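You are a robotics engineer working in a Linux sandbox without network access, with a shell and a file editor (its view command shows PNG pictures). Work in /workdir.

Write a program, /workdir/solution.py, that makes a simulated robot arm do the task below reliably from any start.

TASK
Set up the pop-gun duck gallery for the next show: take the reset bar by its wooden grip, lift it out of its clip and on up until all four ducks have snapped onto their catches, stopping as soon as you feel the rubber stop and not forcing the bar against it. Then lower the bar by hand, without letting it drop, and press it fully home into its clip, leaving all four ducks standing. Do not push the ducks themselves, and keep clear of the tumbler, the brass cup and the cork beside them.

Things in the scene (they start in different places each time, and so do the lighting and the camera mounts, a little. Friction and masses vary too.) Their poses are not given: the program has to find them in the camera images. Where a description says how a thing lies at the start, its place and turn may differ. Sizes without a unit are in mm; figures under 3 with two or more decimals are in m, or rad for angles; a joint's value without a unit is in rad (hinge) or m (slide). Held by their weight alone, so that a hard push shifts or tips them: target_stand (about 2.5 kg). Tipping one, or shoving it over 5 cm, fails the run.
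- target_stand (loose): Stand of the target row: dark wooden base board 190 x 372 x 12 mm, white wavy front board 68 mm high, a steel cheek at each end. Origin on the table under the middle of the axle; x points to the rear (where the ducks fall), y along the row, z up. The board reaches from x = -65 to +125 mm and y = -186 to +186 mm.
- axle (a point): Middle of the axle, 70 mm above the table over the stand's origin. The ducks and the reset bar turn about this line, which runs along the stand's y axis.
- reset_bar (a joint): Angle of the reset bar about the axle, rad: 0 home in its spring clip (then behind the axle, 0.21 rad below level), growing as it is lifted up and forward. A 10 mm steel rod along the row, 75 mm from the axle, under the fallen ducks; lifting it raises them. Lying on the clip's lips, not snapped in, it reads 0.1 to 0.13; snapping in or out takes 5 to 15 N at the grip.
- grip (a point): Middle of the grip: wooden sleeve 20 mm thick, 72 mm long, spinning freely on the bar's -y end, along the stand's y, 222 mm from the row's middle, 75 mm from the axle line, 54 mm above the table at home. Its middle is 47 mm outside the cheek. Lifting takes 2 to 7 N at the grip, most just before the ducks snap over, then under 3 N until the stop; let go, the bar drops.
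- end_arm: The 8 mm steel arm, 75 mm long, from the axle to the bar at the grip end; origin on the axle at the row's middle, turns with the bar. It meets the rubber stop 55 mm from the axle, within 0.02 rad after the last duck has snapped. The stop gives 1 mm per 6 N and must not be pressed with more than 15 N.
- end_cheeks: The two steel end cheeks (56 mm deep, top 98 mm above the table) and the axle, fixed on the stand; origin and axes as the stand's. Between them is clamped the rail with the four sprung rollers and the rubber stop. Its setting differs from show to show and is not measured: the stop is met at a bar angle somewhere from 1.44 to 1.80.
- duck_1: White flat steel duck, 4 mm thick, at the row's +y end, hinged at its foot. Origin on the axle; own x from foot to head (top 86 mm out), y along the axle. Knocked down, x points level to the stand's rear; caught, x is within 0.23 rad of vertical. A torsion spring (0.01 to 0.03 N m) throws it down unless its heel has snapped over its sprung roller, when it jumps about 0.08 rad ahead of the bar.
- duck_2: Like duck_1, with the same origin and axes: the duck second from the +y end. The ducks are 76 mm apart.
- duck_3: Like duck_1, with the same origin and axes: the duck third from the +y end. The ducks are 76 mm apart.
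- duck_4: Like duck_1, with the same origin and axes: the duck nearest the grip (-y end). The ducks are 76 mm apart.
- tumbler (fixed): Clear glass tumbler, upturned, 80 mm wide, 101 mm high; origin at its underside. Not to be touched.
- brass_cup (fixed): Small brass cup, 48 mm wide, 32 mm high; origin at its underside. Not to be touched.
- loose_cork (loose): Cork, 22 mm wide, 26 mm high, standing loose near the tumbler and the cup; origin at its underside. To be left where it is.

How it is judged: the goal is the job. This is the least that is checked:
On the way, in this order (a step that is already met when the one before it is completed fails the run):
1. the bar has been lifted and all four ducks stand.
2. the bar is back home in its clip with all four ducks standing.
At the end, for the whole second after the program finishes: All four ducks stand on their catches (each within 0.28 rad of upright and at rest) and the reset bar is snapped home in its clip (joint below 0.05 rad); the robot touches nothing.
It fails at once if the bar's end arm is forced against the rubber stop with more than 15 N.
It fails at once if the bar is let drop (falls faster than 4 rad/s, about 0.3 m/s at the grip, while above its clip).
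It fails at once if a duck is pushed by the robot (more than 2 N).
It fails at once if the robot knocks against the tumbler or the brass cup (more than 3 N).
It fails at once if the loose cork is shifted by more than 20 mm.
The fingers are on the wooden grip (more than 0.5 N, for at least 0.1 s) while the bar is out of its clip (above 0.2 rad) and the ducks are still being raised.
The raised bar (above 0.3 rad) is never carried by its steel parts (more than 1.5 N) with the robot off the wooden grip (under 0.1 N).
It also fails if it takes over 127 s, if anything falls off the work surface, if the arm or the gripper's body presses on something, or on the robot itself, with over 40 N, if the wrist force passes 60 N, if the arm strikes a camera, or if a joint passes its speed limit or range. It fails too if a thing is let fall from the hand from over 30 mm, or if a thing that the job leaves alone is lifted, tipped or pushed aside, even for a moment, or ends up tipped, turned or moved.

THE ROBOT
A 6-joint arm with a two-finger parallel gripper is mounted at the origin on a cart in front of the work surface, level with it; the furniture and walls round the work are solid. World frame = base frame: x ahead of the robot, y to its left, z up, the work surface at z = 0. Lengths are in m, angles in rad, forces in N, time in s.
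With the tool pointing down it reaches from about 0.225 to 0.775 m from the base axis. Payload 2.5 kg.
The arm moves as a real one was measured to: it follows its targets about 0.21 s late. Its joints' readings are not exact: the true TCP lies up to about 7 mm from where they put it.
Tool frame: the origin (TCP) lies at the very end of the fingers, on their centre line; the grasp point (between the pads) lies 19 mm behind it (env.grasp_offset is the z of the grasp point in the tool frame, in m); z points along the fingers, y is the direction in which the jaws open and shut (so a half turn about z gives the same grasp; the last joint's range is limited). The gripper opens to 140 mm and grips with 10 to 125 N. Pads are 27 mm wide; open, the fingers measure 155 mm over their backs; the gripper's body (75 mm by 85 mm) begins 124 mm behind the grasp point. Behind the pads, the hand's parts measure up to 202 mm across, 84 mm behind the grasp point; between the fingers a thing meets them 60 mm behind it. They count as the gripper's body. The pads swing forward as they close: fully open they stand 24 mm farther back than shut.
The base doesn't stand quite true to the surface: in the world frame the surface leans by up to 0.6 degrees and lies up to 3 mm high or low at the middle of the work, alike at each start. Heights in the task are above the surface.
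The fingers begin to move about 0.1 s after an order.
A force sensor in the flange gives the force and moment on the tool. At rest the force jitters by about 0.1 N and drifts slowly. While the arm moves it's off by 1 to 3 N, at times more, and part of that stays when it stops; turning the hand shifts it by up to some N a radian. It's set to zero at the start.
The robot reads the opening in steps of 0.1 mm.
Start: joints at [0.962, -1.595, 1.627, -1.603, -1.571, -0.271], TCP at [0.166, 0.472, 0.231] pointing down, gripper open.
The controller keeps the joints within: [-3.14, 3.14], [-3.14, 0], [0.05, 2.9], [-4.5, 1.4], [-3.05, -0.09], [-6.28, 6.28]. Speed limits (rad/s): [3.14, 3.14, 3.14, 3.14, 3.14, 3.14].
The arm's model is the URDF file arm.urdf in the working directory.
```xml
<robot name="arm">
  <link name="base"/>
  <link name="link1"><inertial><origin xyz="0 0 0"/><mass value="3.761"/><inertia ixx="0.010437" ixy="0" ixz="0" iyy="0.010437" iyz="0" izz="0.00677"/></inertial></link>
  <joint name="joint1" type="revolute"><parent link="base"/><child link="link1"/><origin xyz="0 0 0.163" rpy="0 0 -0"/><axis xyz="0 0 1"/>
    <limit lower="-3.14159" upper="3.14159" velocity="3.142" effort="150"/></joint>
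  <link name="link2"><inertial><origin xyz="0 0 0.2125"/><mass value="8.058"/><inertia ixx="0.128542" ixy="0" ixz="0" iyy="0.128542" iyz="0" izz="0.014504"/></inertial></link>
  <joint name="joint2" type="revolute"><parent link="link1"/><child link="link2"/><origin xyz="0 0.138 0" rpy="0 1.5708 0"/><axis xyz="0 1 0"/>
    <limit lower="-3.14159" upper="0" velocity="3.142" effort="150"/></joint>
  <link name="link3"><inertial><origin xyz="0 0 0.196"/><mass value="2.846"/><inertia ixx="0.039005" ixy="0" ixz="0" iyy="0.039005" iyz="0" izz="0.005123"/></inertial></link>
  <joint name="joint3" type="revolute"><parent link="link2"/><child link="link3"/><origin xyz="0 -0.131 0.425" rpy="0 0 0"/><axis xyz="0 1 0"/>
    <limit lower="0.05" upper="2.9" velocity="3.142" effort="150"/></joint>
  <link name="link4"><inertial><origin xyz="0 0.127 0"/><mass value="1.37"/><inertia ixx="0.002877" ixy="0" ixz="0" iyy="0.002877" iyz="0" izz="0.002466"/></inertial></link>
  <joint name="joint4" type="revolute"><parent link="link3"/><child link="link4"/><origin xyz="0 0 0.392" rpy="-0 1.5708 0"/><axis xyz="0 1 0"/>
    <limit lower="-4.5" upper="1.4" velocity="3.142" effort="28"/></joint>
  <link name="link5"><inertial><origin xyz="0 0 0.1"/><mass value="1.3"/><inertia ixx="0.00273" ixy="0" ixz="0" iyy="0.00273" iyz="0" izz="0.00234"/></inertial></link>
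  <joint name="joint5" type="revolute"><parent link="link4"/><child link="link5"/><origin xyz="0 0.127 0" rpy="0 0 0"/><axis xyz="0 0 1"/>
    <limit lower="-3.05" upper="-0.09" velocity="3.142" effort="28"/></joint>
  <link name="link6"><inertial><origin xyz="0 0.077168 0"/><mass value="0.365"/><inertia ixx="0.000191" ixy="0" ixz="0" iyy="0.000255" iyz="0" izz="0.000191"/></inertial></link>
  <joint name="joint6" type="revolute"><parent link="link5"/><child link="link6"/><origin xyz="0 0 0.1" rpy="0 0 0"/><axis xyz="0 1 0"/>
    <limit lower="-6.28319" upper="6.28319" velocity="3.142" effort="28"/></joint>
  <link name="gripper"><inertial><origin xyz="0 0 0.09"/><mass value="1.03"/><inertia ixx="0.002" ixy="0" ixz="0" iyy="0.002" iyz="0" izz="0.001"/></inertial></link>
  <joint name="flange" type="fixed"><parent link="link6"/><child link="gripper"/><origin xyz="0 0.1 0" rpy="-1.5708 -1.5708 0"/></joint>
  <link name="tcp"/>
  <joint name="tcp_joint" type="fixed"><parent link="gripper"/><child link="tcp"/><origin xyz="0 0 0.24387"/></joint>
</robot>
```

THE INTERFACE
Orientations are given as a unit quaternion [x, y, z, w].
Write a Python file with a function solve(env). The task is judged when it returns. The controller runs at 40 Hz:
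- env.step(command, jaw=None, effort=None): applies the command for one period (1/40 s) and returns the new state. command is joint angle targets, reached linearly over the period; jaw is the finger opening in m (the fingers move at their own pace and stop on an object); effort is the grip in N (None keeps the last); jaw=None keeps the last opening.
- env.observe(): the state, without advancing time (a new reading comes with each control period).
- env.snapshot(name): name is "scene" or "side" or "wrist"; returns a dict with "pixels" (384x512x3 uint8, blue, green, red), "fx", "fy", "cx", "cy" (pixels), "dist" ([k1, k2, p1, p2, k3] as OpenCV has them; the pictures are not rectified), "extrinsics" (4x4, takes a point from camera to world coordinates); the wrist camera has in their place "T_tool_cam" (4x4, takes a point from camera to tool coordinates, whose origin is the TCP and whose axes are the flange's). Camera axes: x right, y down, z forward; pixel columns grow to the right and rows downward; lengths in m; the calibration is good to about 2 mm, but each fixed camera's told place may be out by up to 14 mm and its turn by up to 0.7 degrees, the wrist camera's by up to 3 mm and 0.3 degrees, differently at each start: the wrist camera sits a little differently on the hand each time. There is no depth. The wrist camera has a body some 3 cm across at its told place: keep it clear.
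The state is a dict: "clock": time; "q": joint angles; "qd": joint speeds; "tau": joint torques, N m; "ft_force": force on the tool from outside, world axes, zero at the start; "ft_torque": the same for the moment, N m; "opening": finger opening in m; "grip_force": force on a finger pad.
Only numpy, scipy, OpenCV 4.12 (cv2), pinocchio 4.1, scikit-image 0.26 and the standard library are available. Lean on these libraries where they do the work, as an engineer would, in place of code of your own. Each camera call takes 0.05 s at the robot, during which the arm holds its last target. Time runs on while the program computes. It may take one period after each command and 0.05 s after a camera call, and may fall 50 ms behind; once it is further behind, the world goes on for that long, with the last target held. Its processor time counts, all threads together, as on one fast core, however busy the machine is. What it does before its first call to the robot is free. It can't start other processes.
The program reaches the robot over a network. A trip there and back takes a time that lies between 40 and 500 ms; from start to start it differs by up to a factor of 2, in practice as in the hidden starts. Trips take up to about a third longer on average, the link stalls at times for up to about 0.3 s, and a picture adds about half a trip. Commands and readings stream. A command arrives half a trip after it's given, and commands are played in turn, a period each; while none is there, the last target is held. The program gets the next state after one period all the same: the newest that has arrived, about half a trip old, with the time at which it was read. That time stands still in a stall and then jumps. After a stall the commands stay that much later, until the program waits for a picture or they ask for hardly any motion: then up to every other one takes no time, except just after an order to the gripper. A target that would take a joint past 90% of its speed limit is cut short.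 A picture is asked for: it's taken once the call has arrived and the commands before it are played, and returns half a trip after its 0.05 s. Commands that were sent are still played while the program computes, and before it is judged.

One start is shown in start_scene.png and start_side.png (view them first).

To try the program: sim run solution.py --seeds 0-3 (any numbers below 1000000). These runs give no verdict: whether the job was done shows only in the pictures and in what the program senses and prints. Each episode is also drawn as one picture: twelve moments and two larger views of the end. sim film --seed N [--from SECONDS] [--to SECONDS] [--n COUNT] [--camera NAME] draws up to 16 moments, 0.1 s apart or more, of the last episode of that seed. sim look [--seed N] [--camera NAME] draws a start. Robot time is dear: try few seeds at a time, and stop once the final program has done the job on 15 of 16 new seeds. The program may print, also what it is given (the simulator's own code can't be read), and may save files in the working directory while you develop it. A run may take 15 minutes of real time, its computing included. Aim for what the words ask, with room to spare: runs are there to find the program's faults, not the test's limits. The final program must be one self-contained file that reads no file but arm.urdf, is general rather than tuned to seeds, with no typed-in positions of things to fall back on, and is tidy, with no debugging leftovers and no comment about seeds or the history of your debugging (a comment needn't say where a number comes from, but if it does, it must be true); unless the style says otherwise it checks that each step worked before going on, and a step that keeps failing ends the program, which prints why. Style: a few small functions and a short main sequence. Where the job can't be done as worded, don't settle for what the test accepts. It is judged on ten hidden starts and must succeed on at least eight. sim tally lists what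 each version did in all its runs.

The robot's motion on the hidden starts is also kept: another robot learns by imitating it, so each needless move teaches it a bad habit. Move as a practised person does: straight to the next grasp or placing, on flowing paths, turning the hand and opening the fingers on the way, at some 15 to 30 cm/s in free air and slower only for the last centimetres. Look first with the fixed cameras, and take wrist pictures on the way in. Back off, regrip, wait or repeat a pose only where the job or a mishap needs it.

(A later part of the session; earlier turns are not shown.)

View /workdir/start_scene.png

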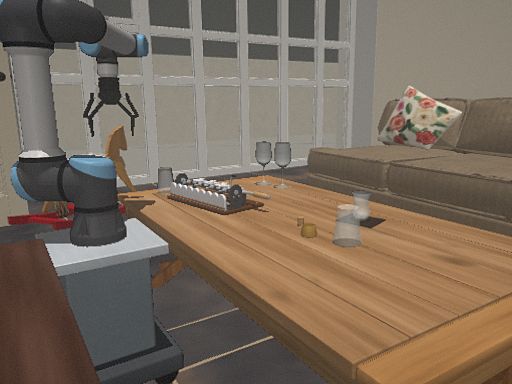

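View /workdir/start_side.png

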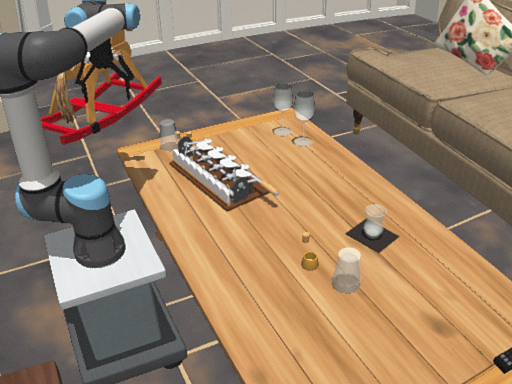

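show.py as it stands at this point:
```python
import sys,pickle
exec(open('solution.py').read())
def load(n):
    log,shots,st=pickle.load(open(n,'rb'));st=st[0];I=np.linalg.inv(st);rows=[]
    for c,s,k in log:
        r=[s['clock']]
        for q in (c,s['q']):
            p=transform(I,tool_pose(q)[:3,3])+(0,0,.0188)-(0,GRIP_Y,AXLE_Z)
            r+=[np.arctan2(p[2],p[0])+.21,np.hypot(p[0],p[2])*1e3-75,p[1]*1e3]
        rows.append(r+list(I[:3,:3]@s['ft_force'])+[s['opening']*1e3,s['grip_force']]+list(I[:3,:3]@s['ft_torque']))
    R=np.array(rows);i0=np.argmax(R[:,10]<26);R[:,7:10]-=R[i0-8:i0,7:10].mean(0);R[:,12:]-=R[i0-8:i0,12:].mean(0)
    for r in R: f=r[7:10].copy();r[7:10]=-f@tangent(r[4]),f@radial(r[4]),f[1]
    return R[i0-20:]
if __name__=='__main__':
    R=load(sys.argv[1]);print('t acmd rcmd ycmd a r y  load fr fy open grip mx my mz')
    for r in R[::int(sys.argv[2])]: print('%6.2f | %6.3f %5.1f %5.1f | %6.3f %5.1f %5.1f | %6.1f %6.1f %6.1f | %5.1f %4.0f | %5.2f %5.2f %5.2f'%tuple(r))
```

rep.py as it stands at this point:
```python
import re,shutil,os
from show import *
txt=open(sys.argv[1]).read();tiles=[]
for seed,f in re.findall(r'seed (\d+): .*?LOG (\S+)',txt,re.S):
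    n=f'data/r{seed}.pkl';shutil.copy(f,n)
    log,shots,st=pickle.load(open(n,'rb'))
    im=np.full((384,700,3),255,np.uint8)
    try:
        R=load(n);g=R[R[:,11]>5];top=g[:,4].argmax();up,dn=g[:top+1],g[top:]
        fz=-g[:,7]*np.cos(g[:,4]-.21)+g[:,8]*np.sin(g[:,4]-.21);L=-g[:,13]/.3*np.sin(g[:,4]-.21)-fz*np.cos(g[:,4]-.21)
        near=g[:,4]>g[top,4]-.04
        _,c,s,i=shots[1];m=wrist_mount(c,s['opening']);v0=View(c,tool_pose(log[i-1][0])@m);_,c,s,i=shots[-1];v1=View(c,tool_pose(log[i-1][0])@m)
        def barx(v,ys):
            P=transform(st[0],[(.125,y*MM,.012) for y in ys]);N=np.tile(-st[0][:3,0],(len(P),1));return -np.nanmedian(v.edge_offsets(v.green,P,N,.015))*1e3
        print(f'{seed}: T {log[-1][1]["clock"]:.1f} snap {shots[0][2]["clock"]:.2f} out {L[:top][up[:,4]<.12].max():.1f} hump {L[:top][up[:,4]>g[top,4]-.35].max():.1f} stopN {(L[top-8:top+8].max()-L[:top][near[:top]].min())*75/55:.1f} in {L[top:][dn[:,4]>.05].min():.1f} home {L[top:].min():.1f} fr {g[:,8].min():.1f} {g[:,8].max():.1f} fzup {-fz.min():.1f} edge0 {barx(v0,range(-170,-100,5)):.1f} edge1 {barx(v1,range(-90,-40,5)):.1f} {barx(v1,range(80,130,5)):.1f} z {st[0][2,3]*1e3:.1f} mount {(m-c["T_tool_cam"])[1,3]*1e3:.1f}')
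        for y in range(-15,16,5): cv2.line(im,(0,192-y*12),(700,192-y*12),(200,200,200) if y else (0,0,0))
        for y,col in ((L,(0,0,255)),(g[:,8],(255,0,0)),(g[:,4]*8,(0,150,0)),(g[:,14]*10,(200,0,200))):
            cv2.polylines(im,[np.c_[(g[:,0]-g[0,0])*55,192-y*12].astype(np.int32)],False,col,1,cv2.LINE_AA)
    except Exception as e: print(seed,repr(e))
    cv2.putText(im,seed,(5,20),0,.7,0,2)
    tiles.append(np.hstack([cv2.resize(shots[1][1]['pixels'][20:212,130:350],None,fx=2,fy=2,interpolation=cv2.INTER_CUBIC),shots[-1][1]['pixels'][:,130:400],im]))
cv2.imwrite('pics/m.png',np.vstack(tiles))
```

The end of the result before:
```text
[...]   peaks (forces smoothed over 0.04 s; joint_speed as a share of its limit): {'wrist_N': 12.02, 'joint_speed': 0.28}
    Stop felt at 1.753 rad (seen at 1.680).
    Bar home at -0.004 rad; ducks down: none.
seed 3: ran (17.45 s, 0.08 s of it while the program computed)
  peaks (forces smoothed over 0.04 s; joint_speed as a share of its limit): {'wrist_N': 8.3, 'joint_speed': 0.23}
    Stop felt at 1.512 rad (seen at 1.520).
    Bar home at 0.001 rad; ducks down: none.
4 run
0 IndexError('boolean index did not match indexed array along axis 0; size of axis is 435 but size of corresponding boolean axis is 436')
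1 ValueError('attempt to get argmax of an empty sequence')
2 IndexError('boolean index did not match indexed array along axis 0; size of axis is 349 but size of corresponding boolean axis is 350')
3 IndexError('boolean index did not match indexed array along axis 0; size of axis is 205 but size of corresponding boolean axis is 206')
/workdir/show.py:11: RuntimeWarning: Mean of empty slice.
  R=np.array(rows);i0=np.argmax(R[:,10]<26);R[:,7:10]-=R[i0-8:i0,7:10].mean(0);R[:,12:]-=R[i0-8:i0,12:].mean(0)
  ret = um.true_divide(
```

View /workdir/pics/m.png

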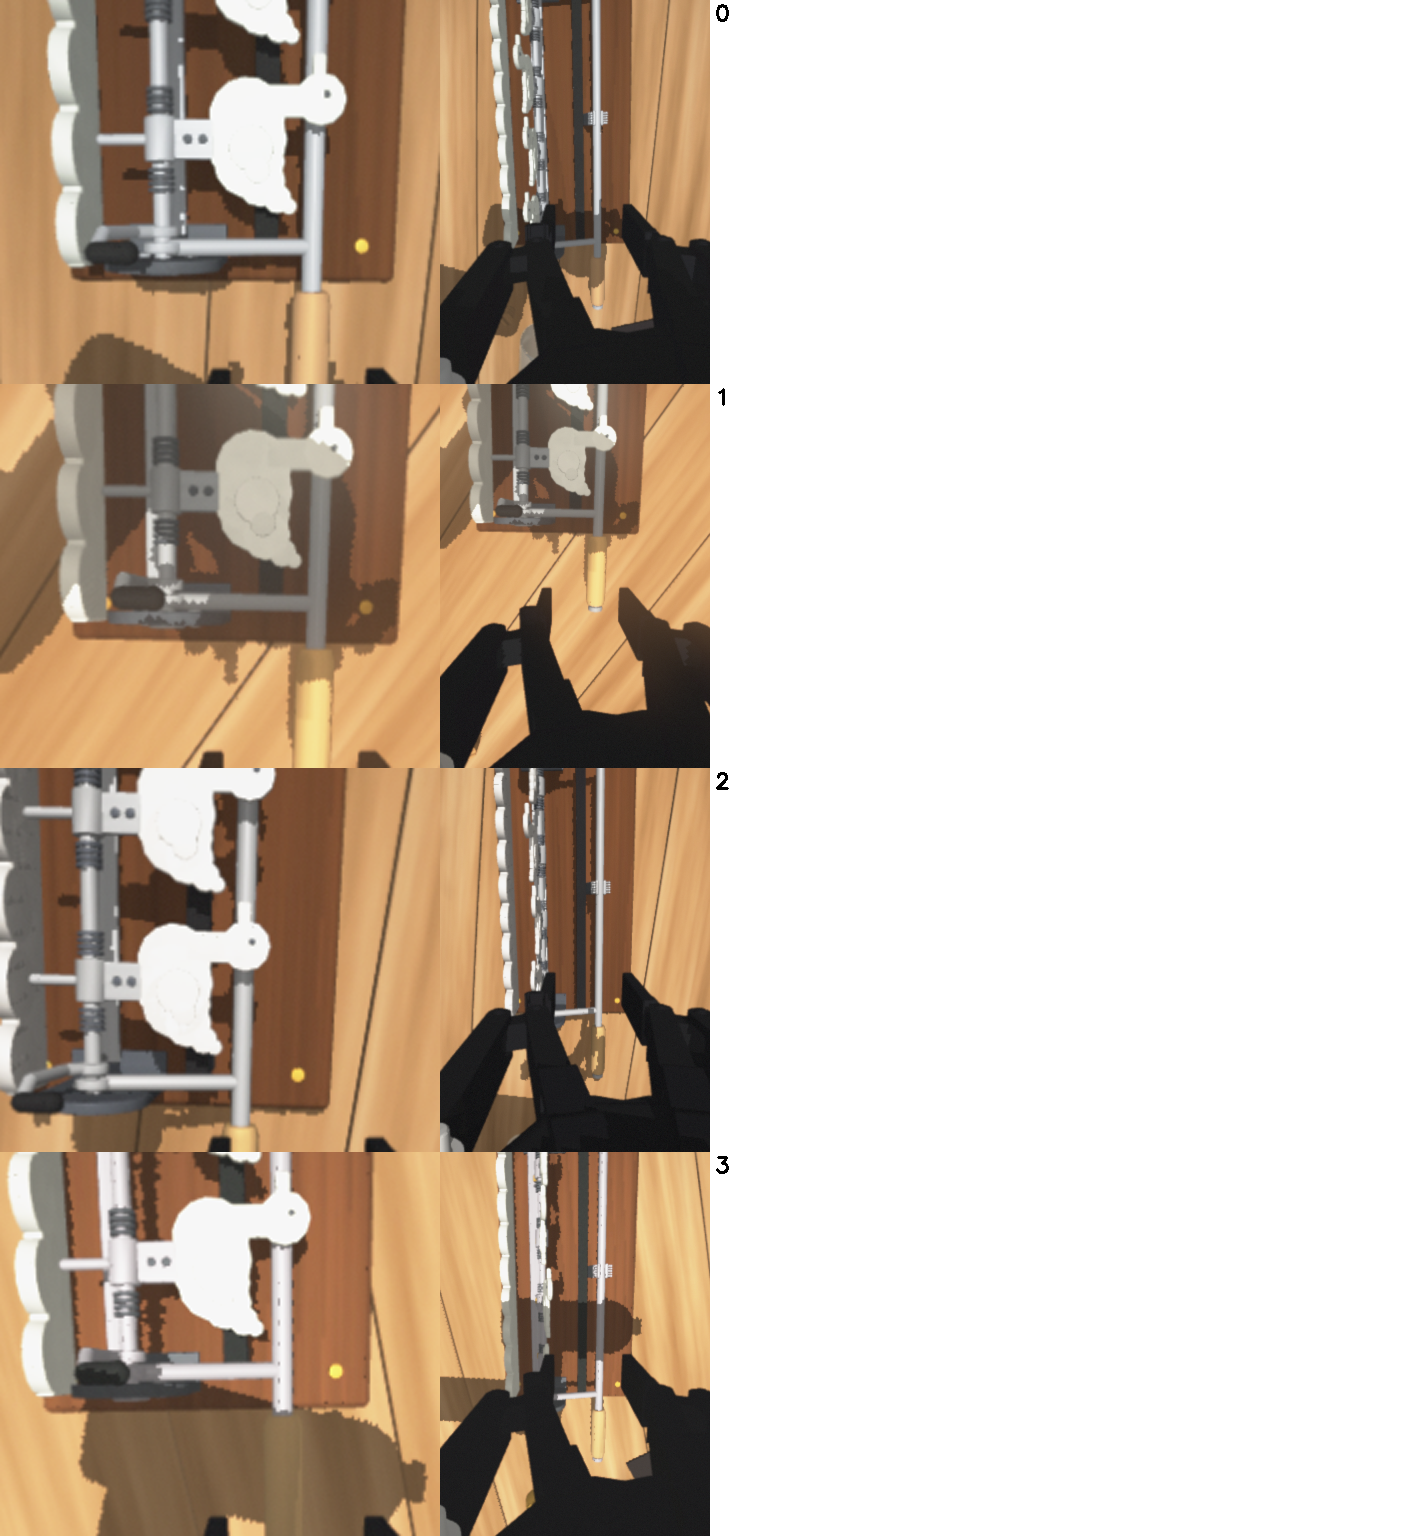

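```bash
cd /workdir; sed -i 's/up,dn=g\[:top+1\]/up,dn=g[:top]/' rep.py; python3 rep.py out.txt 2>/dev/null; python3 show.py data/r0.pkl 3 | head -110;python3 show.py data/r2.pkl 4 | head -60
```

View /workdir/pics/m.png

```text
0: T 21.8 snap 0.40 out 8.7 hump 5.7 stopN 3.0 in -1.7 home -5.0 fr -9.0 10.8 fzup 9.5 edge0 -0.2 edge1 -4.6 -9.2 z 5.3 mount -2.3
1 ValueError('attempt to get argmax of an empty sequence')
2: T 19.3 snap 0.37 out 7.9 hump 5.6 stopN 2.6 in -1.1 home -6.1 fr -13.8 9.8 fzup 13.6 edge0 0.4 edge1 -1.5 -3.6 z 2.3 mount -2.2
3: T 15.6 snap 0.32 out 6.7 hump 6.7 stopN 2.3 in -2.4 home -4.8 fr -7.9 2.7 fzup 8.8 edge0 0.0 edge1 0.7 -0.0 z 5.8 mount -1.5
t acmd rcmd ycmd a r y  load fr fy open grip mx my mz
  5.75 |  0.000  -0.0   0.0 |  0.277  -1.8   0.1 |   -0.2    0.3   -0.6 |  50.0    0 |  0.01 -0.00  0.01
  5.83 |  0.000  -0.0   0.0 |  0.144  -1.7   0.1 |    0.5    0.1   -0.8 |  50.0    0 | -0.01 -0.01  0.00
  5.89 |  0.000  -0.0   0.0 |  0.064  -1.1   0.1 |    0.2    0.4   -1.4 |  50.0    0 | -0.04 -0.02  0.01
  5.97 |  0.000  -0.0   0.0 |  0.014  -0.4   0.1 |   -0.4    0.1   -0.9 |  50.0    0 | -0.02  0.00  0.00
  6.05 |  0.000  -0.0   0.0 |  0.000  -0.1   0.1 |   -0.1   -0.2   -0.2 |  50.0    0 | -0.01  0.00  0.00
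  6.12 |  0.000  -0.0   0.0 | -0.001  -0.0   0.0 |    0.2    0.0    0.1 |  50.0    0 | -0.00  0.01 -0.00
  6.21 |  0.000  -0.0   0.0 | -0.001   0.0   0.0 |    0.1    0.1   -0.1 |  33.9    0 | -0.01 -0.00 -0.01
  6.28 |  0.000  -0.0   0.0 | -0.000  -0.1  -0.0 |   -9.6   -5.4    1.5 |  16.6   65 |  0.61  1.14 -0.00
  6.34 |  0.038  -0.0   0.0 |  0.003  -0.1  -0.0 |   -3.1   -3.0    1.0 |  16.5   68 |  0.27  0.81 -0.00
  6.42 |  0.071  -0.0   0.0 |  0.002  -0.1  -0.0 |   -2.9   -3.1    1.0 |  16.5   68 |  0.27  0.81 -0.01
  6.50 |  0.096  -0.0   0.0 |  0.002  -0.1   0.0 |   -3.2   -2.9    1.2 |  16.5   68 |  0.27  0.80 -0.00
  6.58 |  0.121  -0.1   0.0 |  0.002  -0.1  -0.0 |   -3.2   -2.9    1.0 |  16.5   68 |  0.27  0.80  0.00
  6.64 |  0.146  -0.1   0.0 |  0.003  -0.1  -0.0 |   -3.2   -2.9    0.9 |  16.5   68 |  0.26  0.79 -0.00
  6.73 |  0.171  -0.1   0.0 |  0.003  -0.2   0.0 |   -0.7   -1.7    0.4 |  16.5   68 |  0.11  0.56 -0.00
  6.79 |  0.206  -0.0   0.0 |  0.008  -0.3   0.0 |    5.8    1.1   -0.9 |  16.4   68 | -0.35 -0.07  0.00
  6.88 |  0.275   0.1   0.0 |  0.025  -0.3   0.1 |    7.6    2.3   -1.1 |  16.4   68 | -0.48 -0.40 -0.00
  6.96 |  0.362   0.3   0.0 |  0.053  -0.3   0.0 |    5.6    0.7   -1.5 |  16.4   69 | -0.37 -0.17  0.01
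  7.01 |  0.468   0.6   0.1 |  0.071  -0.3   0.1 |    4.9    0.4   -1.5 |  16.4   69 | -0.29 -0.06  0.01
  7.11 |  0.562   0.6   0.0 |  0.107  -0.3   0.0 |    2.5   -1.0   -0.2 |  16.4   69 | -0.13  0.20  0.00
  7.17 |  0.651   0.7   0.1 |  0.130  -0.3   0.0 |    4.3    0.0   -0.6 |  16.4   69 | -0.24 -0.00  0.00
  7.26 |  0.741   0.7   0.0 |  0.160  -0.4   0.0 |    6.6    1.5   -1.3 |  16.4   69 | -0.39 -0.34  0.00
  7.33 |  0.831   0.8   0.0 |  0.204  -0.4   0.1 |    6.7    1.0   -2.2 |  16.4   69 | -0.43 -0.34  0.02
  7.41 |  0.921   0.8   0.0 |  0.266  -0.5  -0.0 |    6.2    0.6   -1.8 |  16.4   69 | -0.46 -0.34  0.01
  7.47 |  1.011   0.9   0.0 |  0.333  -0.5  -0.0 |    6.5    0.5   -1.8 |  16.4   69 | -0.51 -0.25  0.01
  7.54 |  1.098   0.9   0.0 |  0.408  -0.5  -0.0 |    6.4   -0.5   -0.9 |  16.4   69 | -0.45 -0.12  0.00
  7.62 |  1.167   0.7   0.0 |  0.506  -0.6  -0.0 |    7.0   -1.8   -1.4 |  16.4   69 | -0.44 -0.05  0.00
  7.71 |  1.229   0.6   0.0 |  0.606  -0.6  -0.0 |    6.3   -2.6   -1.0 |  16.4   69 | -0.41  0.02 -0.03
  7.76 |  1.284   0.5  -0.0 |  0.666  -0.6  -0.0 |    5.6   -2.5   -1.1 |  16.4   69 | -0.39  0.05 -0.08
  7.85 |  1.333   0.4  -0.0 |  0.777  -0.7   0.0 |    5.6   -2.9   -1.5 |  16.4   69 | -0.36  0.10 -0.16
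  7.93 |  1.376   0.2  -0.0 |  0.877  -0.7   0.0 |    5.8   -4.1   -0.4 |  16.4   69 | -0.29  0.03 -0.24
  8.01 |  1.415   0.0  -0.0 |  0.967  -0.6   0.1 |    4.7   -4.8   -1.0 |  16.4   69 | -0.19  0.04 -0.31
  8.08 |  1.450  -0.1  -0.0 |  1.050  -0.6   0.1 |    5.0   -4.7    0.1 |  16.4   69 | -0.06 -0.00 -0.36
  8.16 |  1.481  -0.3  -0.0 |  1.124  -0.6   0.1 |    4.5   -5.6   -0.7 |  16.4   69 | -0.05 -0.04 -0.40
  8.23 |  1.508  -0.4  -0.0 |  1.191  -0.6   0.1 |    3.3   -5.3   -0.9 |  16.4   69 | -0.04 -0.05 -0.43
  8.28 |  1.533  -0.5  -0.1 |  1.231  -0.5   0.1 |    3.9   -5.6   -0.3 |  16.4   69 | -0.02 -0.08 -0.46
  8.38 |  1.555  -0.6  -0.1 |  1.303  -0.6   0.1 |    3.0   -5.8   -0.4 |  16.4   69 | -0.01 -0.16 -0.51
  8.44 |  1.574  -0.7  -0.1 |  1.340  -0.6   0.1 |    3.1   -5.7   -0.5 |  16.4   69 |  0.01 -0.26 -0.53
  8.53 |  1.592  -0.8  -0.1 |  1.392  -0.7   0.1 |    4.0   -5.2    0.4 |  16.4   69 |  0.05 -0.39 -0.58
  8.60 |  1.607  -0.9  -0.1 |  1.425  -0.7   0.1 |    3.7   -4.9   -0.9 |  16.4   69 | -0.00 -0.46 -0.60
  8.68 |  1.621  -1.0  -0.1 |  1.462  -0.8   0.1 |    3.0   -4.6   -0.4 |  16.4   69 |  0.05 -0.49 -0.64
  8.74 |  1.633  -1.1  -0.1 |  1.485  -0.7   0.1 |    3.9   -3.9   -0.1 |  16.4   69 |  0.06 -0.72 -0.65
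  8.82 |  1.644  -1.2  -0.1 |  1.513  -0.7   0.1 |    4.9   -4.0   -0.0 |  16.4   69 |  0.02 -1.16 -0.67
  8.90 |  1.654  -1.3  -0.1 |  1.535  -0.8   0.1 |    5.4   -3.7   -0.5 |  16.4   69 |  0.00 -1.40 -0.68
  8.97 |  1.663  -1.4  -0.1 |  1.558  -1.0   0.1 |    4.8   -5.7   -1.9 |  16.4   69 | -0.16 -1.12 -0.74
  9.05 |  1.671  -1.5  -0.1 |  1.578  -1.3   0.1 |    4.2   -7.8   -1.6 |  16.4   69 | -0.17 -1.06 -0.79
  9.12 |  1.678  -1.6  -0.1 |  1.596  -1.6   0.1 |    4.4   -8.1   -1.1 |  16.4   69 | -0.16 -1.02 -0.82
  9.19 |  1.684  -1.7  -0.1 |  1.610  -1.7   0.1 |    4.6   -8.3   -1.6 |  16.4   69 | -0.17 -1.01 -0.85
  9.26 |  1.690  -1.8  -0.1 |  1.622  -1.8   0.1 |    4.3   -8.0   -1.0 |  16.4   69 | -0.13 -1.03 -0.87
  9.35 |  1.694  -1.9  -0.1 |  1.637  -1.9   0.1 |    5.4   -8.3   -0.7 |  16.4   69 | -0.12 -1.10 -0.90
  9.43 |  1.699  -2.0  -0.1 |  1.648  -2.0   0.1 |    4.5   -8.5   -0.8 |  16.4   69 | -0.11 -1.09 -0.90
  9.45 |  1.703  -2.2  -0.1 |  1.651  -2.1   0.1 |    4.5   -8.7   -0.7 |  16.4   69 | -0.10 -1.08 -0.91
  9.57 |  1.706  -2.3  -0.1 |  1.666  -2.2   0.1 |    4.6   -8.6   -0.9 |  16.4   69 | -0.10 -1.13 -0.93
  9.65 |  1.709  -2.4  -0.1 |  1.673  -2.3   0.1 |    4.5   -7.9   -1.5 |  16.4   70 | -0.09 -1.16 -0.93
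  9.73 |  1.712  -2.5  -0.1 |  1.680  -2.3   0.1 |    4.7   -7.6   -1.3 |  16.4   70 | -0.08 -1.23 -0.94
  9.79 |  1.715  -2.6  -0.1 |  1.684  -2.3   0.1 |    4.5   -7.2   -1.2 |  16.4   70 | -0.06 -1.26 -0.94
  9.88 |  1.717  -2.7  -0.1 |  1.689  -2.4   0.1 |    4.8   -6.2   -1.4 |  16.4   70 | -0.03 -1.31 -0.94
  9.93 |  1.719  -2.8  -0.1 |  1.692  -2.4   0.1 |    4.5   -5.1   -1.0 |  16.4   70 |  0.02 -1.35 -0.94
 10.02 |  1.721  -2.9  -0.1 |  1.695  -2.4   0.1 |    4.3   -4.1   -1.1 |  16.4   70 |  0.09 -1.38 -0.94
 10.10 |  1.723  -2.9  -0.1 |  1.699  -2.4   0.1 |    4.7   -2.7   -0.5 |  16.4   70 |  0.18 -1.43 -0.95
 10.18 |  1.725  -3.0  -0.1 |  1.701  -2.4   0.1 |    5.2   -2.0   -0.2 |  16.4   70 |  0.24 -1.48 -0.94
 10.25 |  1.727  -3.0  -0.1 |  1.704  -2.4   0.1 |    4.8   -1.0   -0.0 |  16.4   70 |  0.30 -1.51 -0.95
 10.33 |  1.729  -3.1  -0.1 |  1.706  -2.4   0.0 |    5.3   -0.3    0.1 |  16.4   70 |  0.35 -1.55 -0.95
 10.39 |  1.731  -3.1  -0.1 |  1.707  -2.4   0.0 |    5.2   -0.0    0.4 |  16.4   70 |  0.42 -1.57 -0.94
 10.46 |  1.733  -3.2  -0.1 |  1.709  -2.5   0.0 |    5.3    1.0    0.5 |  16.4   70 |  0.46 -1.61 -0.95
 10.56 |  1.735  -3.2  -0.1 |  1.710  -2.5   0.0 |    5.1    1.9    1.0 |  16.4   70 |  0.53 -1.64 -0.95
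 10.62 |  1.737  -3.2  -0.1 |  1.712  -2.5   0.0 |    5.3    2.5    1.0 |  16.4   71 |  0.56 -1.66 -0.96
 10.68 |  1.739  -3.3  -0.1 |  1.713  -2.5   0.0 |    5.4    2.9    1.0 |  16.4   71 |  0.59 -1.68 -0.95
 10.78 |  1.741  -3.3  -0.1 |  1.715  -2.5   0.0 |    5.4    3.7    1.2 |  16.4   71 |  0.63 -1.70 -0.95
 10.85 |  1.743  -3.3  -0.1 |  1.716  -2.5   0.0 |    5.3    4.2    1.4 |  16.4   71 |  0.67 -1.71 -0.96
 10.93 |  1.745  -3.3  -0.1 |  1.718  -2.5   0.0 |    5.5    4.4    1.4 |  16.4   71 |  0.70 -1.72 -0.95
 10.97 |  1.747  -3.3  -0.1 |  1.719  -2.5   0.0 |    5.5    4.8    1.3 |  16.4   71 |  0.72 -1.73 -0.96
 11.07 |  1.749  -3.4  -0.1 |  1.722  -2.5   0.0 |    5.2    4.9    1.7 |  16.4   71 |  0.74 -1.73 -0.95
 11.14 |  1.751  -3.4  -0.1 |  1.723  -2.5   0.0 |    4.9    5.5    1.4 |  16.4   71 |  0.76 -1.72 -0.95
 11.22 |  1.753  -3.4  -0.1 |  1.725  -2.5   0.0 |    5.3    5.6    1.6 |  16.4   71 |  0.78 -1.72 -0.96
 11.31 |  1.755  -3.4  -0.1 |  1.728  -2.5   0.0 |    4.8    5.7    1.7 |  16.4   71 |  0.79 -1.71 -0.95
 11.38 |  1.757  -3.4  -0.1 |  1.729  -2.5   0.0 |    4.6    6.1    1.7 |  16.4   71 |  0.80 -1.69 -0.95
 11.46 |  1.759  -3.4  -0.1 |  1.731  -2.5   0.0 |    5.2    6.3    1.7 |  16.4   71 |  0.81 -1.71 -0.96
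 11.52 |  1.761  -3.4  -0.0 |  1.733  -2.5   0.0 |    4.8    6.4    1.9 |  16.4   71 |  0.81 -1.70 -0.96
 11.59 |  1.763  -3.4  -0.0 |  1.734  -2.5   0.0 |    4.9    6.9    2.1 |  16.4   71 |  0.83 -1.68 -0.96
 11.68 |  1.765  -3.4  -0.0 |  1.737  -2.4   0.0 |    5.0    7.2    2.1 |  16.4   71 |  0.84 -1.67 -0.95
 11.74 |  1.767  -3.4  -0.0 |  1.738  -2.4   0.0 |    5.0    7.1    1.8 |  16.4   71 |  0.84 -1.66 -0.96
 11.82 |  1.769  -3.4  -0.0 |  1.740  -2.4   0.0 |    5.2    7.6    2.0 |  16.4   71 |  0.85 -1.66 -0.96
 11.91 |  1.771  -3.4  -0.0 |  1.742  -2.4   0.0 |    5.2    7.7    1.9 |  16.4   71 |  0.86 -1.64 -0.96
 11.97 |  1.773  -3.4  -0.0 |  1.744  -2.4   0.0 |    5.3    7.5    2.2 |  16.4   71 |  0.86 -1.64 -0.96
 12.05 |  1.775  -3.4   0.0 |  1.746  -2.4   0.0 |    5.0    7.6    1.9 |  16.4   71 |  0.85 -1.62 -0.96
 12.12 |  1.777  -3.4   0.0 |  1.748  -2.4   0.0 |    5.4    8.0    1.8 |  16.4   71 |  0.86 -1.61 -0.96
 12.20 |  1.779  -3.4   0.0 |  1.750  -2.4   0.0 |    5.3    8.1    2.0 |  16.4   71 |  0.86 -1.58 -0.95
 12.28 |  1.781  -3.3   0.0 |  1.752  -2.4   0.0 |    4.9    8.1    2.1 |  16.4   71 |  0.87 -1.55 -0.96
 12.34 |  1.783  -3.3   0.0 |  1.753  -2.3   0.0 |    4.9    8.5    2.3 |  16.4   71 |  0.88 -1.53 -0.96
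 12.43 |  1.785  -3.3   0.0 |  1.755  -2.3   0.0 |    4.7    8.3    2.4 |  16.4   71 |  0.87 -1.50 -0.96
 12.50 |  1.787  -3.3   0.1 |  1.758  -2.3   0.0 |    5.1    9.0    2.3 |  16.4   71 |  0.87 -1.49 -0.95
 12.57 |  1.789  -3.3   0.1 |  1.760  -2.3   0.0 |    4.9    8.8    2.5 |  16.4   71 |  0.87 -1.46 -0.95
 12.64 |  1.791  -3.3   0.1 |  1.761  -2.3   0.0 |    4.8    9.2    2.4 |  16.4   71 |  0.87 -1.45 -0.96
 12.72 |  1.793  -3.3   0.1 |  1.764  -2.3   0.0 |    4.8    9.2    2.5 |  16.4   71 |  0.87 -1.42 -0.95
 12.79 |  1.795  -3.2   0.1 |  1.765  -2.3   0.0 |    5.0    9.2    2.7 |  16.4   71 |  0.87 -1.40 -0.96
 12.88 |  1.797  -3.2   0.1 |  1.768  -2.2   0.0 |    4.8    9.5    2.5 |  16.4   71 |  0.86 -1.38 -0.95
 12.93 |  1.799  -3.2   0.1 |  1.769  -2.2   0.0 |    4.8    9.5    2.2 |  16.4   71 |  0.84 -1.37 -0.95
 13.03 |  1.801  -3.2   0.1 |  1.772  -2.2   0.0 |    4.8    9.6    1.8 |  16.4   71 |  0.83 -1.32 -0.95
 13.09 |  1.803  -3.1   0.1 |  1.774  -2.2   0.0 |    4.8    9.8    2.2 |  16.4   71 |  0.84 -1.30 -0.95
 13.17 |  1.805  -3.1   0.1 |  1.776  -2.2   0.1 |    4.6   10.1    2.2 |  16.4   71 |  0.83 -1.26 -0.95
 13.26 |  1.807  -3.1   0.1 |  1.778  -2.1   0.0 |    4.6    9.8    1.8 |  16.4   71 |  0.80 -1.23 -0.95
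 13.32 |  1.809  -3.1   0.1 |  1.780  -2.1   0.1 |    4.1    9.9    1.5 |  16.4   71 |  0.79 -1.19 -0.95
 13.41 |  1.811  -3.1   0.2 |  1.782  -2.1   0.1 |    3.7   10.0    1.6 |  16.4   71 |  0.80 -1.14 -0.95
 13.48 |  1.813  -3.0   0.2 |  1.784  -2.1   0.0 |    3.4   10.1    2.1 |  16.4   71 |  0.79 -1.11 -0.95
 13.55 |  1.815  -3.0   0.2 |  1.786  -2.1   0.1 |    3.5   10.1    2.1 |  16.4   71 |  0.79 -1.09 -0.95
 13.62 |  1.817  -3.0   0.2 |  1.788  -2.0   0.1 |    3.6   10.1    1.8 |  16.4   71 |  0.77 -1.07 -0.94
 13.71 |  1.819  -3.0   0.2 |  1.791  -2.0   0.1 |    3.5   10.2    1.4 |  16.4   71 |  0.76 -1.03 -0.93
 13.78 |  1.821  -2.9   0.2 |  1.793  -2.0   0.1 |    3.7   10.2    1.8 |  16.4   71 |  0.77 -1.02 -0.94
 13.85 |  1.823  -2.9   0.2 |  1.795  -2.0   0.1 |    3.5   10.3    1.7 |  16.4   71 |  0.76 -0.98 -0.95
t acmd rcmd ycmd a r y  load fr fy open grip mx my mz
  5.12 |  0.000  -0.0   0.0 |  0.318  -0.6   1.1 |    1.5    0.4   -1.4 |  50.0    0 | -0.02  0.03 -0.01
  5.22 |  0.000  -0.0   0.0 |  0.135  -1.5   0.3 |    1.5    0.6   -0.8 |  50.0    0 | -0.01  0.02  0.00
  5.34 |  0.000  -0.0   0.0 |  0.027  -0.6   0.1 |    0.8    0.4   -0.5 |  50.0    0 |  0.00  0.01 -0.00
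  5.43 |  0.000  -0.0   0.0 |  0.002  -0.2   0.0 |   -0.1    0.1    0.2 |  50.0    0 |  0.00 -0.00  0.01
  5.53 |  0.000  -0.0   0.0 | -0.001  -0.0   0.0 |   -0.1   -0.1   -0.0 |  49.2    0 | -0.00  0.00 -0.01
  5.63 |  0.000  -0.0   0.0 | -0.001  -0.0  -0.0 |   -0.1   -0.2   -0.2 |  25.6    0 |  0.00  0.01 -0.01
  5.73 |  0.023  -0.0   0.0 |  0.002  -0.0   0.1 |   -3.5   -2.1    0.5 |  16.6   68 |  0.37  0.58  0.12
  5.83 |  0.071  -0.0   0.0 |  0.002  -0.0   0.1 |   -3.4   -2.0    0.4 |  16.6   68 |  0.35  0.55  0.12
  5.93 |  0.104  -0.0   0.0 |  0.002  -0.0   0.1 |   -3.3   -2.0    0.4 |  16.6   68 |  0.35  0.55  0.13
  6.03 |  0.138  -0.0   0.0 |  0.002  -0.0   0.1 |   -3.3   -2.0    0.6 |  16.6   68 |  0.35  0.54  0.12
  6.11 |  0.171  -0.0   0.0 |  0.002  -0.0   0.1 |   -1.9   -1.2    0.2 |  16.6   68 |  0.28  0.40  0.13
  6.23 |  0.227   0.1   0.0 |  0.018  -0.4   0.2 |    7.6    3.3   -1.6 |  16.5   68 | -0.22 -0.25  0.10
  6.33 |  0.331   0.3   0.0 |  0.047  -0.4   0.2 |    6.4    2.5   -1.5 |  16.5   68 | -0.05 -0.05  0.10
  6.42 |  0.469   0.6   0.0 |  0.081  -0.4   0.2 |    4.5    0.6   -0.4 |  16.5   69 |  0.08  0.24  0.11
  6.53 |  0.592   0.7   0.0 |  0.119  -0.4   0.2 |    3.7   -0.2   -0.6 |  16.5   69 |  0.17  0.45  0.10
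  6.63 |  0.712   0.7   0.0 |  0.154  -0.4   0.2 |    6.6    0.3   -0.6 |  16.5   68 | -0.06 -0.06  0.11
  6.71 |  0.831   0.8   0.0 |  0.194  -0.5   0.2 |    7.8    2.0   -1.0 |  16.5   68 | -0.06 -0.07  0.10
  6.82 |  0.951   0.8   0.0 |  0.284  -0.5   0.1 |    6.5    1.5   -0.5 |  16.5   68 | -0.15 -0.10  0.10
  6.93 |  1.061   0.8   0.0 |  0.416  -0.6   0.1 |    6.3   -1.0   -0.6 |  16.5   68 | -0.16  0.11  0.11
  7.03 |  1.147   0.6   0.0 |  0.536  -0.6   0.1 |    6.4   -2.5   -0.6 |  16.5   68 | -0.17  0.24  0.11
  7.13 |  1.221   0.5   0.0 |  0.657  -0.7   0.1 |    6.7   -2.4   -0.7 |  16.5   68 | -0.20  0.32  0.04
  7.22 |  1.285   0.4  -0.0 |  0.768  -0.6   0.1 |    6.7   -4.3   -1.0 |  16.5   68 | -0.16  0.26 -0.06
  7.33 |  1.340   0.3  -0.0 |  0.898  -0.6   0.1 |    6.9   -5.4    0.0 |  16.5   68 | -0.12  0.20 -0.13
  7.43 |  1.387  -0.0  -0.0 |  1.007  -0.5   0.1 |    5.6   -4.7   -1.1 |  16.5   68 | -0.10  0.11 -0.21
  7.53 |  1.427  -0.2  -0.0 |  1.095  -0.4   0.1 |    5.4   -4.6   -1.0 |  16.5   68 | -0.11  0.05 -0.27
  7.63 |  1.461  -0.3  -0.0 |  1.183  -0.4   0.1 |    5.3   -6.4   -0.9 |  16.5   68 | -0.14 -0.01 -0.33
  7.73 |  1.491  -0.5  -0.1 |  1.253  -0.4   0.1 |    5.2   -6.5   -0.8 |  16.5   68 | -0.16 -0.07 -0.38
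  7.82 |  1.516  -0.6  -0.0 |  1.303  -0.4   0.0 |    4.4   -6.5   -0.7 |  16.5   68 | -0.20 -0.12 -0.41
  7.93 |  1.538  -0.8  -0.1 |  1.363  -0.5   0.0 |    4.2   -5.7   -1.7 |  16.5   69 | -0.23 -0.25 -0.47
  8.03 |  1.557  -0.9  -0.1 |  1.403  -0.6  -0.0 |    4.8   -5.0   -1.4 |  16.5   69 | -0.23 -0.40 -0.50
  8.12 |  1.573  -1.0  -0.1 |  1.440  -0.6  -0.0 |    5.8   -4.7   -0.9 |  16.5   69 | -0.28 -0.91 -0.53
  8.21 |  1.587  -1.1  -0.1 |  1.468  -0.8   0.0 |    6.3   -8.5   -0.8 |  16.5   68 | -0.24 -0.79 -0.58
  8.33 |  1.598  -1.4  -0.1 |  1.506  -1.4   0.1 |    6.5  -11.5   -1.3 |  16.5   68 | -0.26 -0.64 -0.69
  8.43 |  1.609  -1.6  -0.1 |  1.528  -1.5   0.1 |    7.1  -11.1   -1.4 |  16.5   69 | -0.23 -0.70 -0.73
  8.52 |  1.617  -1.7  -0.1 |  1.547  -1.6   0.1 |    6.6  -11.6   -1.3 |  16.5   69 | -0.18 -0.72 -0.78
  8.63 |  1.625  -2.0  -0.1 |  1.568  -1.8   0.1 |    6.0  -12.0   -1.7 |  16.5   69 | -0.17 -0.73 -0.85
  8.72 |  1.631  -2.1  -0.1 |  1.581  -1.9   0.1 |    6.0  -12.3   -1.7 |  16.5   69 | -0.30 -0.68 -0.83
  8.83 |  1.637  -2.3  -0.1 |  1.595  -2.0   0.1 |    5.5   -9.6   -1.8 |  16.5   69 | -0.18 -0.70 -0.81
  8.93 |  1.641  -2.5  -0.1 |  1.604  -2.0   0.0 |    6.0   -8.2   -0.8 |  16.5   69 | -0.06 -0.77 -0.79
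  9.02 |  1.645  -2.6  -0.1 |  1.611  -2.0   0.0 |    5.2   -6.4   -0.6 |  16.5   69 |  0.04 -0.83 -0.81
  9.12 |  1.649  -2.7  -0.1 |  1.619  -2.1   0.0 |    5.3   -4.6   -0.2 |  16.5   69 |  0.18 -0.90 -0.80
  9.22 |  1.652  -2.8  -0.1 |  1.624  -2.1  -0.0 |    5.2   -3.3   -0.1 |  16.5   70 |  0.29 -0.98 -0.82
  9.33 |  1.654  -2.9  -0.1 |  1.629  -2.1  -0.0 |    4.8   -1.3    0.4 |  16.5   70 |  0.42 -1.05 -0.82
  9.43 |  1.657  -2.9  -0.1 |  1.633  -2.2  -0.0 |    4.6    0.4    0.8 |  16.5   70 |  0.49 -1.11 -0.82
  9.53 |  1.660  -3.0  -0.1 |  1.636  -2.2  -0.0 |    4.2    1.6    0.6 |  16.5   70 |  0.57 -1.16 -0.82
  9.62 |  1.662  -3.0  -0.1 |  1.639  -2.2  -0.0 |    4.0    3.2    1.0 |  16.5   70 |  0.63 -1.20 -0.81
  9.72 |  1.665  -3.0  -0.1 |  1.642  -2.2  -0.0 |    4.4    3.8    1.2 |  16.5   70 |  0.69 -1.24 -0.82
  9.82 |  1.668  -3.1  -0.1 |  1.644  -2.3  -0.0 |    4.3    4.8    1.6 |  16.5   70 |  0.72 -1.26 -0.82
  9.92 |  1.670  -3.1  -0.1 |  1.646  -2.3  -0.1 |    4.2    4.9    1.3 |  16.5   70 |  0.77 -1.26 -0.82
 10.03 |  1.673  -3.1  -0.1 |  1.649  -2.3  -0.0 |    4.0    6.0    1.8 |  16.5   70 |  0.79 -1.28 -0.82
 10.13 |  1.676  -3.1  -0.1 |  1.651  -2.3  -0.1 |    4.3    5.8    1.5 |  16.5   70 |  0.80 -1.26 -0.82
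 10.23 |  1.678  -3.1  -0.1 |  1.653  -2.3  -0.1 |    4.1    6.1    1.5 |  16.5   71 |  0.81 -1.26 -0.82
 10.34 |  1.681  -3.1  -0.1 |  1.656  -2.3  -0.1 |    4.1    6.6    1.6 |  16.5   71 |  0.81 -1.24 -0.82
 10.43 |  1.684  -3.1  -0.0 |  1.658  -2.3  -0.1 |    4.3    6.9    1.5 |  16.5   71 |  0.82 -1.23 -0.82
 10.52 |  1.686  -3.1  -0.0 |  1.660  -2.3  -0.1 |    4.1    6.7    1.6 |  16.5   71 |  0.82 -1.21 -0.82
 10.63 |  1.689  -3.1  -0.0 |  1.663  -2.3  -0.1 |    3.9    6.7    1.5 |  16.5   71 |  0.83 -1.18 -0.83
 10.74 |  1.692  -3.1  -0.0 |  1.666  -2.3  -0.1 |    4.2    7.3    1.9 |  16.5   71 |  0.83 -1.16 -0.82
 10.82 |  1.694  -3.1  -0.0 |  1.668  -2.2  -0.1 |    4.1    7.6    1.5 |  16.5   71 |  0.83 -1.16 -0.82
 10.93 |  1.697  -3.1  -0.0 |  1.671  -2.2  -0.1 |    4.0    7.7    1.3 |  16.5   71 |  0.82 -1.12 -0.83
```

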